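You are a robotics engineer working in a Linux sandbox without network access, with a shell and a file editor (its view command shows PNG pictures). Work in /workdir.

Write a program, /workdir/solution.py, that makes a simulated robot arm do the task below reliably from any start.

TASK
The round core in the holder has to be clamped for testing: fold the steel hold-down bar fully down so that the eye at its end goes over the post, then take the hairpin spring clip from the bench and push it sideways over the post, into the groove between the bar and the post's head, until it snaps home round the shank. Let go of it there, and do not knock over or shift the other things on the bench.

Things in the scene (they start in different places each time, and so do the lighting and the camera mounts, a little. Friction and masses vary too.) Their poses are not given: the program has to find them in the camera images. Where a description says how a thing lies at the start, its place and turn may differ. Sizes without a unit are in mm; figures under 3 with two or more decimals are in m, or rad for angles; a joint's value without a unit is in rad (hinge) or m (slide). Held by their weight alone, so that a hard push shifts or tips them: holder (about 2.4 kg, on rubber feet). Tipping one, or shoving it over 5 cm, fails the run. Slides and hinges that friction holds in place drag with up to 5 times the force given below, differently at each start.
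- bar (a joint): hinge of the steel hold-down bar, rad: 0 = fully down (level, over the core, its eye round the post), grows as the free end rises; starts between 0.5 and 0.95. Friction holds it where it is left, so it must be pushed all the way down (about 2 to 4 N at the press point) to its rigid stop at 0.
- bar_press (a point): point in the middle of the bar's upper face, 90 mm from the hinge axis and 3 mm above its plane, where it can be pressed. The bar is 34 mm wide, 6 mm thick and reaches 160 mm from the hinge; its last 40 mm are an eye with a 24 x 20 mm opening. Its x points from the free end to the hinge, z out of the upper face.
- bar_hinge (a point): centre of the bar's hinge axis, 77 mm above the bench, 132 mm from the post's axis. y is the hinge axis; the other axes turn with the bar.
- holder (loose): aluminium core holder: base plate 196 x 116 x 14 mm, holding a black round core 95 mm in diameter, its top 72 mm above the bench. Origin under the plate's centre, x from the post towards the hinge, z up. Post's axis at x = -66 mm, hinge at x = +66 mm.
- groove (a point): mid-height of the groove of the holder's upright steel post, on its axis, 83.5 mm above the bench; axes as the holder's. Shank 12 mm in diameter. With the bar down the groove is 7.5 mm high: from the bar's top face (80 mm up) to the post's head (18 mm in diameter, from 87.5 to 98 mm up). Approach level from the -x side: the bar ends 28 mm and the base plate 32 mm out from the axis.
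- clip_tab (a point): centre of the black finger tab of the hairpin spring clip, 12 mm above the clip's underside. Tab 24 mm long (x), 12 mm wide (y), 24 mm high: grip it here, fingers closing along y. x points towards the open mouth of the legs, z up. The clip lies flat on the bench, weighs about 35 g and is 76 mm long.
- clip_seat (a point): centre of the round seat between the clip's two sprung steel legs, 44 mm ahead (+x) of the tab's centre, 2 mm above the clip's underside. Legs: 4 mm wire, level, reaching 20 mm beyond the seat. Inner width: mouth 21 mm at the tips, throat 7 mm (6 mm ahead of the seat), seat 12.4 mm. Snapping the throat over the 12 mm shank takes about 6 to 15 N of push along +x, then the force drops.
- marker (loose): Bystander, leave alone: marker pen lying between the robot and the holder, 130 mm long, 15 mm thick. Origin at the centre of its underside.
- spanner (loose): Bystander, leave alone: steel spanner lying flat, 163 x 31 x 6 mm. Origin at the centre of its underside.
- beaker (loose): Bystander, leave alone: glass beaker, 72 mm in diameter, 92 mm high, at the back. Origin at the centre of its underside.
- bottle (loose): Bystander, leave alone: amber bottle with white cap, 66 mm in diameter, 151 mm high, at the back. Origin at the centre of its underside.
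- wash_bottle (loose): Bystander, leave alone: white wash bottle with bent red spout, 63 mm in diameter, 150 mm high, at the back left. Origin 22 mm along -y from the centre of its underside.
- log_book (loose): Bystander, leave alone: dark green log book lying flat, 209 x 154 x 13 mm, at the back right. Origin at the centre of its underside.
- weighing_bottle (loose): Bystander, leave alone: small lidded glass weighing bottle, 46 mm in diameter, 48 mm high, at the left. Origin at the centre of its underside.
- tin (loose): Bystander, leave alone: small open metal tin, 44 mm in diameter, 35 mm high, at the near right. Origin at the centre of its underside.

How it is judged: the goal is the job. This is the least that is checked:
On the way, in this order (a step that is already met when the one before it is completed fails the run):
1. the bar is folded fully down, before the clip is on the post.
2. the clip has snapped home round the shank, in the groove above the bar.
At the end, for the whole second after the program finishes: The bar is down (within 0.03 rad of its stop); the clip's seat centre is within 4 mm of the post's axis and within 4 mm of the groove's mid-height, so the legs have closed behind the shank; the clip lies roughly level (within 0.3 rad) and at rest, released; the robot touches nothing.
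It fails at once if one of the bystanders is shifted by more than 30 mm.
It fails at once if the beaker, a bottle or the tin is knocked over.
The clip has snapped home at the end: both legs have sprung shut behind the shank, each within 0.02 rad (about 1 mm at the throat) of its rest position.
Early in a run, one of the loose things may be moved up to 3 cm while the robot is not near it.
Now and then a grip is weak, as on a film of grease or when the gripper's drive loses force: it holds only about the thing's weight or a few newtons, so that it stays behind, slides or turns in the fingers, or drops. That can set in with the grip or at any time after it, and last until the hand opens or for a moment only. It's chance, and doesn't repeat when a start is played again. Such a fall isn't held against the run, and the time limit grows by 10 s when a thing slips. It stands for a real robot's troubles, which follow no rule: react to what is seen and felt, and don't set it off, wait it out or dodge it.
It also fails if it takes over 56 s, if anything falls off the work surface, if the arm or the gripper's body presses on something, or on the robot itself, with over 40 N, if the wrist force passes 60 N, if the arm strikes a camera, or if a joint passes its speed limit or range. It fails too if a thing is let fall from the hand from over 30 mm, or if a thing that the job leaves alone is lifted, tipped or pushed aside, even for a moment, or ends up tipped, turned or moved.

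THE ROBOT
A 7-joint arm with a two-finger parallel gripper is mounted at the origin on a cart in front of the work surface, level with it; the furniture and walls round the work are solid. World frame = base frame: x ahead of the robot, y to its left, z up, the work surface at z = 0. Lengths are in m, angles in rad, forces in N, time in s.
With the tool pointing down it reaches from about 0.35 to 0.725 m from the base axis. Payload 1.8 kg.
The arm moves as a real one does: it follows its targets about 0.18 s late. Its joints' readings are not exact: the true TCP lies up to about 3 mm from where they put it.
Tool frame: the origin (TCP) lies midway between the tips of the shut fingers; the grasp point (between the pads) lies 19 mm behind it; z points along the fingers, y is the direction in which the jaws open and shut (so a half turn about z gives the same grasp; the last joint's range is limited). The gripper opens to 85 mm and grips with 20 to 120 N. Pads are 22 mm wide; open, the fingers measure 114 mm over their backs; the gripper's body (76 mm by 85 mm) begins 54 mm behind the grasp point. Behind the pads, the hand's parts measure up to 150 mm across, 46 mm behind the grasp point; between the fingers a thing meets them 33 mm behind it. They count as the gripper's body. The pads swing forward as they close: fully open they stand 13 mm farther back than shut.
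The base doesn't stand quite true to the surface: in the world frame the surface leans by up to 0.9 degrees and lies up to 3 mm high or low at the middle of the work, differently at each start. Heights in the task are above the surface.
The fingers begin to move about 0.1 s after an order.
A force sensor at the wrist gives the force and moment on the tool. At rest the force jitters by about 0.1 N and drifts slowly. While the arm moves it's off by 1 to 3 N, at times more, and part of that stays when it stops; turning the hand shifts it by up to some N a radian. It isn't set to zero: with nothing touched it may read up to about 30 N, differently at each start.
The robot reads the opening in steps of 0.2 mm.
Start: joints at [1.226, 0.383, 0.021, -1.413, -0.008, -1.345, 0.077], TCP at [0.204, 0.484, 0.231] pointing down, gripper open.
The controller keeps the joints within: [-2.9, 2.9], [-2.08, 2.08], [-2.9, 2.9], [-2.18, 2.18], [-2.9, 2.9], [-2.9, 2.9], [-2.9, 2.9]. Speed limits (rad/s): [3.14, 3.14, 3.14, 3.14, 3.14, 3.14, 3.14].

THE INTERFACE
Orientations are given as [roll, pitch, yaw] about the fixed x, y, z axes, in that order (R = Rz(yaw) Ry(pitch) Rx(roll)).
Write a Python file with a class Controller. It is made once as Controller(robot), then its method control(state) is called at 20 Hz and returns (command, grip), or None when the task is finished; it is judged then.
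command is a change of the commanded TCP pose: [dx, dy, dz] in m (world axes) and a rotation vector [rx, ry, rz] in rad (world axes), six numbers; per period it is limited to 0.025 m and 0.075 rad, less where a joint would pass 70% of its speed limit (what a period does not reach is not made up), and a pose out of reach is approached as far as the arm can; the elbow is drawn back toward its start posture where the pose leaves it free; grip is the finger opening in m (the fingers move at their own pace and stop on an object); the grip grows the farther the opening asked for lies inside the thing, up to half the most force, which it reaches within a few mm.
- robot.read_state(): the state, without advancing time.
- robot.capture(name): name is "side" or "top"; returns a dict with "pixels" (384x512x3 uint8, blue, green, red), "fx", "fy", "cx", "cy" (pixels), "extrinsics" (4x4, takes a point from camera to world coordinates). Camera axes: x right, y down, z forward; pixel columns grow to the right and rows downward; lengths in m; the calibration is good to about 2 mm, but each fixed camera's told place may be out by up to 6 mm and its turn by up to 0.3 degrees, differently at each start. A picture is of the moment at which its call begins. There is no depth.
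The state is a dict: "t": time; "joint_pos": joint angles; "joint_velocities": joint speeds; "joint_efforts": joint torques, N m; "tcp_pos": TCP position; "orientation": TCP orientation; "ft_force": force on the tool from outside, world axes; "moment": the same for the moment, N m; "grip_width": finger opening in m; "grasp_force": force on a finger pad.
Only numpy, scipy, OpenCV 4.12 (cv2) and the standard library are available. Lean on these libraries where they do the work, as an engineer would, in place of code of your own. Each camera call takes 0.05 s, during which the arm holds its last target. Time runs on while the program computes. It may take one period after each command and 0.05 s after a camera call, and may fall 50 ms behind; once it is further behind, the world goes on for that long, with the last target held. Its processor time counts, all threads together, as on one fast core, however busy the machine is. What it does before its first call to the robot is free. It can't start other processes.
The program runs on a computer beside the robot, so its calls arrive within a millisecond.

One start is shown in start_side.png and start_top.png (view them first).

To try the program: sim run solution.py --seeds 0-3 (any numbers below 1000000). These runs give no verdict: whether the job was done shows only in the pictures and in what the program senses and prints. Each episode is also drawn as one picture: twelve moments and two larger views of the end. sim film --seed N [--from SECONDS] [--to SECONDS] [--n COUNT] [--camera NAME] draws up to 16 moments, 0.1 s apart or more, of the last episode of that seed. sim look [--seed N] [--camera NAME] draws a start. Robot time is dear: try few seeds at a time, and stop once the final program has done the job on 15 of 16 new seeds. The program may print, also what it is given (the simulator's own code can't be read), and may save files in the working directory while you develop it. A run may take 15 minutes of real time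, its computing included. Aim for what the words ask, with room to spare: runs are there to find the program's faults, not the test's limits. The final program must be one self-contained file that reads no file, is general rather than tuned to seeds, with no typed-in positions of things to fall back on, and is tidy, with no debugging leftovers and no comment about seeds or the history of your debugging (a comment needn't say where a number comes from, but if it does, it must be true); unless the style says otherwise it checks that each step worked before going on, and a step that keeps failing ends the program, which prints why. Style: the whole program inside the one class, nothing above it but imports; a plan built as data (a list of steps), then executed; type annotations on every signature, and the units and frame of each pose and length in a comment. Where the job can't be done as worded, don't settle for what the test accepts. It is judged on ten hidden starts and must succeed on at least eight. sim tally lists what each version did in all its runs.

View /workdir/start_side.png

View /workdir/start_top.png

```bash
cd /workdir; ls -la; sim --help; nproc; python3 -V
```

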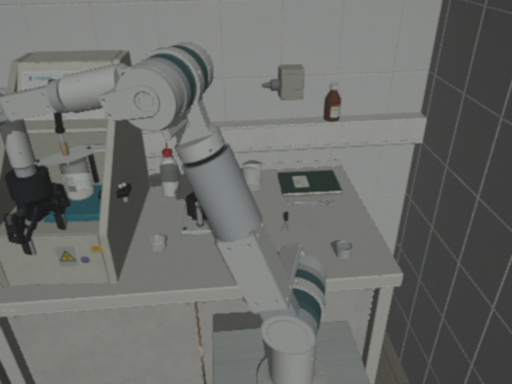

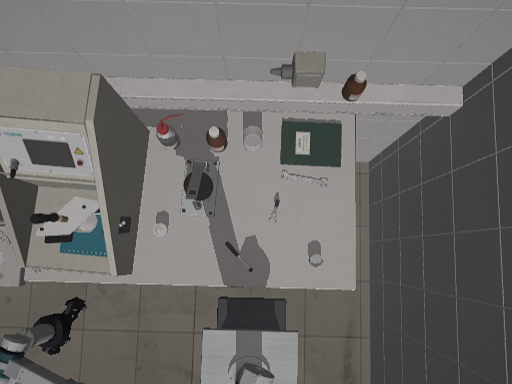

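```text
total 432
drwxr-xr-x  3 agent agent   4096 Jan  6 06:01 .
drwxr-xr-x 23 root  root    4096 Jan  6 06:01 ..
drwxr-xr-x  2 agent agent   4096 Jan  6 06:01 pics
-rw-r--r--  1 agent agent 215484 Jan  1  1970 start_side.png
-rw-r--r--  1 agent agent 211295 Jan  1  1970 start_top.png
usage: sim [-h] {run,look,film,tally} ...

positional arguments:
  {run,look,film,tally}

options:
  -h, --help            show this help message and exit
4
Python 3.13.15
```

```bash
cd /workdir; sim run --help; sim look --help; sim film --help; sim tally --help; ls pics; python3 -c "
import cv2
im=cv2.imread('start_top.png');print(im.shape)
cv2.imwrite('pics/z.png',cv2.resize(im[110:290,130:370],None,fx=5,fy=5,interpolation=cv2.INTER_CUBIC))"; pip list 2>/dev/null
```

View /workdir/pics/z.png

```text
usage: sim run [-h] [--seeds SEEDS] [--film] program

positional arguments:
  program

options:
  -h, --help     show this help message and exit
  --seeds SEEDS
  --film
usage: sim look [-h] [--seed SEED] [--camera CAMERA]

options:
  -h, --help       show this help message and exit
  --seed SEED
  --camera CAMERA
usage: sim film [-h] [--seed SEED] [--from START] [--to STOP] [--n N]
                [--camera CAMERA]

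options:
  -h, --help       show this help message and exit
  --seed SEED
  --from START
  --to STOP
  --n N
  --camera CAMERA
usage: sim tally [-h] [program]

positional arguments:
  program

options:
  -h, --help  show this help message and exit
(384, 512, 3)
```

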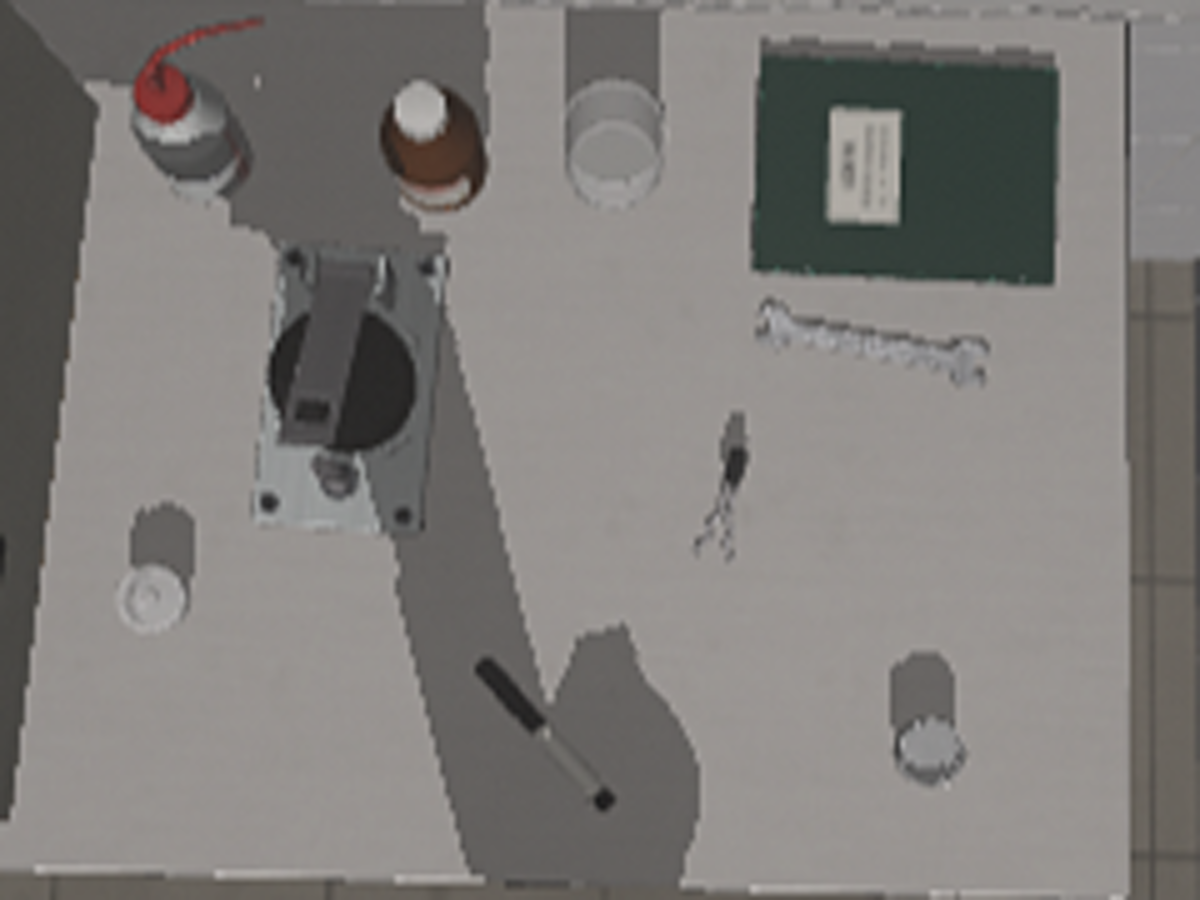

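```bash
cd /workdir; time sim look --seed 1; sim look --seed 2 --camera top; ls pics; sim look --seed 2 --camera foo
```

```text
picture: /workdir/pics/look_1.png
picture: /workdir/pics/look_2.png
look_1.png
look_2.png
z.png

real	0m16.858s
user	0m0.046s
sys	0m0.002s
refused: cameras: side, top
```

View /workdir/pics/look_1.png

View /workdir/pics/look_2.png

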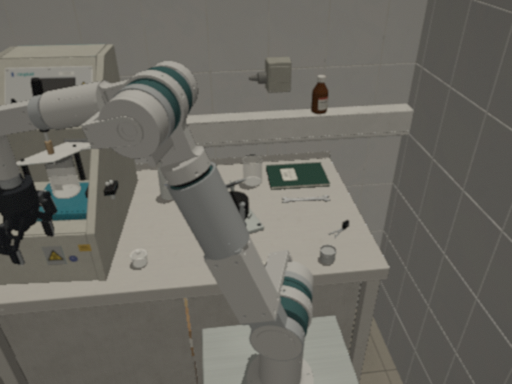

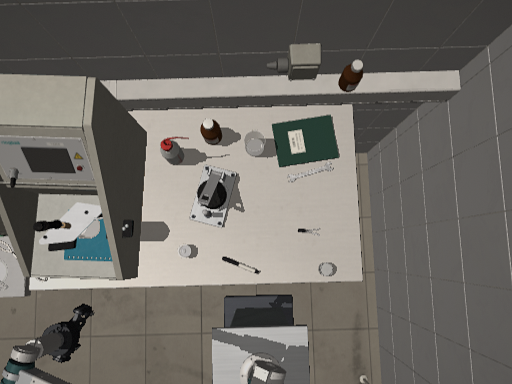

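```bash
cd /workdir; mkdir -p dev data; cat > dev/probe.py <<'E'
import numpy as np, pickle, time, os
class Controller:
    def __init__(s, robot): s.r=robot
    def control(s, st):
        d={'st':st,'top':[s.r.capture('top') for _ in range(3)],'side':[s.r.capture('side') for _ in range(2)]}
        n=len(os.listdir('/workdir/data'))
        fn='/workdir/data/s%d.pkl'%int(time.time()*1000)
        pickle.dump(d,open(fn,'wb'))
        np.set_printoptions(precision=4,suppress=True)
        print(fn,st)
        for k in('top','side'): print({a:b for a,b in d[k][0].items() if a!='pixels'})
        return None
E
time sim run dev/probe.py --seeds 0-1; ls data pics
```

```text
seed 0: ran (1.55 s)
  peaks (forces smoothed over 0.04 s; joint_speed as a share of its limit): {'wrist_N': 0.69, 'joint_speed': 0.02}
  printed:
    /workdir/data/s1799215407023.pkl {'t': 0.0, 'joint_pos': array([ 1.2289,  0.3892,  0.0262, -1.4174,  0.    , -1.3427,  0.0725]), 'joint_velocities': array([ 0.0153, -0.0001, -0.0061, -0.0003, -0.0638,  0.0156,  0.0003]), 'joint_efforts': array([ -0.3153, -17.5958,  -0.8565,   7.3674,  -0.373 ,  -0.1481,
             0.0441]), 'tcp_pos': array([0.1983, 0.4853, 0.2263]), 'orientation': array([-3.1322,  0.0083,  1.1811]), 'ft_force': array([  3.3411,   6.452 , -10.8091]), 'moment': array([ 0.1546, -0.2004, -0.0746]), 'grasp_force': 0.0, 'grip_width': 0.085413}
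    {'fx': 420.7519423097849, 'fy': 420.7519423097849, 'cx': 253.44164876420035, 'cy': 197.94033123719407, 'extrinsics': array([[ 0.0026, -0.9916,  0.1297,  0.4174],
           [-1.    , -0.0018,  0.0066,  0.0108],
           [-0.0063, -0.1297, -0.9915,  1.4188],
           [ 0.    ,  0.    ,  0.    ,  1.    ]])}
    {'fx': 437.2189767269056, 'fy': 437.2189767269056, 'cx': 254.07199918300333, 'cy': 189.74069347796203, 'extrinsics': array([[-0.112 , -0.5162,  0.8491, -0.5575],
           [-0.9934,  0.0805, -0.0821,  0.0986],
           [-0.0259, -0.8527, -0.5218,  0.804 ],
           [ 0.    ,  0.    ,  0.    ,  1.    ]])}
seed 1: ran (1.63 s, 0.08 s of it while the program computed)
  peaks (forces smoothed over 0.04 s; joint_speed as a share of its limit): {'wrist_N': 0.61, 'joint_speed': 0.04}
  printed:
    /workdir/data/s1799215390649.pkl {'t': 0.0, 'joint_pos': array([ 1.2264,  0.389 ,  0.0261, -1.4173, -0.0009, -1.3445,  0.0808]), 'joint_velocities': array([-0.0099, -0.0038,  0.0011,  0.0029,  0.0043,  0.0008,  0.001 ]), 'joint_efforts': array([ -0.5095, -17.2638,  -0.9387,   7.4195,  -0.4067,   0.009 ,
             0.0434]), 'tcp_pos': array([0.1996, 0.4843, 0.2265]), 'orientation': array([-3.1333,  0.0098,  1.1705]), 'ft_force': array([ 0.9693, -6.1291, -2.7867]), 'moment': array([-0.063 ,  0.0126, -0.0741]), 'grasp_force': 0.0, 'grip_width': 0.085413}
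    {'fx': 420.7519423097849, 'fy': 420.7519423097849, 'cx': 253.44164876420035, 'cy': 197.94033123719407, 'extrinsics': array([[-0.0191, -0.9955,  0.0931,  0.4343],
           [-0.9998,  0.0185, -0.0074,  0.0132],
           [ 0.0057, -0.0933, -0.9956,  1.4133],
           [ 0.    ,  0.    ,  0.    ,  1.    ]])}
    {'fx': 437.2189767269056, 'fy': 437.2189767269056, 'cx': 254.07199918300333, 'cy': 189.74069347796203, 'extrinsics': array([[-0.1206, -0.5507,  0.826 , -0.5298],
           [-0.9927,  0.0707, -0.0979,  0.111 ],
           [-0.0045, -0.8317, -0.5552,  0.837 ],
           [ 0.    ,  0.    ,  0.    ,  1.    ]])}
2 run
data:
s1799215390649.pkl
s1799215407023.pkl

pics:
look_1.png
look_2.png
z.png

real	0m33.333s
user	0m0.047s
sys	0m0.020s
```

```bash
cd /workdir; mv data/s1799215407023.pkl data/st0.pkl; mv data/s1799215390649.pkl data/st1.pkl
sed -i 's/print(fn,st)/print(fn)/; /for k in(/d' dev/probe.py
time sim run dev/probe.py --seeds 2-17 > dev/out.txt; python3 - <<'E'
import re,os
t=open('/workdir/dev/out.txt').read()
for s,f in re.findall(r'seed (\d+):.*?(/workdir/data/s\d+\.pkl)',t,re.S): os.rename(f,f'/workdir/data/st{s}.pkl')
E
ls data pics
cat > dev/mont.py <<'E'
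import pickle,cv2,numpy as np
ims=[]
for i in range(18):
    d=pickle.load(open(f'data/st{i}.pkl','rb'))
    a=d['top'][0]['pixels'].astype(float);b=d['top'][1]['pixels'].astype(float)
    print(i,(a-b).std(),d['top'][0]['extrinsics'][:3,3],d['side'][0]['extrinsics'][:3,3])
    ims.append(cv2.resize(d['top'][0]['pixels'][110:300,130:380],None,fx=2.4,fy=2.4,interpolation=cv2.INTER_CUBIC))
for k in range(2):
    cv2.imwrite(f'pics/m{k}.png',np.vstack([np.hstack(ims[k*9+r*3:k*9+r*3+3]) for r in range(3)]))
E
python3 dev/mont.py
```

View /workdir/pics/m0.png

View /workdir/pics/m1.png

```text
data:
st0.pkl
st1.pkl
st10.pkl
st11.pkl
st12.pkl
st13.pkl
st14.pkl
st15.pkl
st16.pkl
st17.pkl
st2.pkl
st3.pkl
st4.pkl
st5.pkl
st6.pkl
st7.pkl
st8.pkl
st9.pkl

pics:
look_1.png
look_2.png
z.png
0 1.3332860130532087 [0.41737668 0.01084426 1.41881561] [-0.55754147  0.09862717  0.80401976]
1 1.494568533108875 [0.43432663 0.01315894 1.41326248] [-0.52984894  0.11100881  0.83703395]
2 1.0728804962128207 [ 0.39925608 -0.01051062  1.43924431] [-0.53724451  0.09677048  0.8159804 ]
3 1.357911860000686 [ 0.39696979 -0.00214001  1.43039167] [-0.57012647  0.09933903  0.79626198]
4 1.2563669636308588 [0.43139722 0.01393644 1.41241623] [-0.54382268  0.11379529  0.83659873]
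5 1.0219877778934268 [ 0.39379596 -0.00814104  1.43726326] [-0.52898696  0.0897004   0.80991085]
6 1.0542989855971074 [ 0.41658283 -0.01209345  1.44319351] [-0.54599943  0.09810312  0.83915497]
7 1.0424207302807347 [0.4082044  0.00376853 1.40857771] [-0.56151804  0.07667273  0.78885328]
8 1.0586418867134064 [0.39973186 0.01862809 1.4306648 ] [-0.52496917  0.11445803  0.82260303]
9 1.1171820783724384 [0.40547545 0.01329219 1.43640125] [-0.5307881   0.08994806  0.8171698 ]
10 0.9218749967011031 [ 0.42072573 -0.00154501  1.44507538] [-0.53491424  0.12099315  0.81366084]
11 0.9613445141127837 [0.38609686 0.01583551 1.40561924] [-0.55715168  0.10657692  0.79547624]
12 1.095374816837242 [0.38378629 0.01300452 1.44049304] [-0.54287909  0.09963513  0.80963819]
13 0.9294612276469355 [ 0.42951557 -0.00945998  1.41955693] [-0.5236021   0.08425088  0.81477231]
14 1.1918167114964355 [0.38337938 0.01405748 1.40811349] [-0.5304485   0.12399994  0.79612459]
15 0.791798301031792 [ 0.39311568 -0.02136558  1.40553485] [-0.52740411  0.07917111  0.8133752 ]
16 0.9568800514770283 [0.39415832 0.0143793  1.44347915] [-0.52220204  0.10157451  0.82309343]
17 0.875193874715716 [0.4093819  0.00180067 1.40765527] [-0.55041826  0.07580541  0.81759914]

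real	1m43.420s
user	0m0.056s
sys	0m0.123s
```

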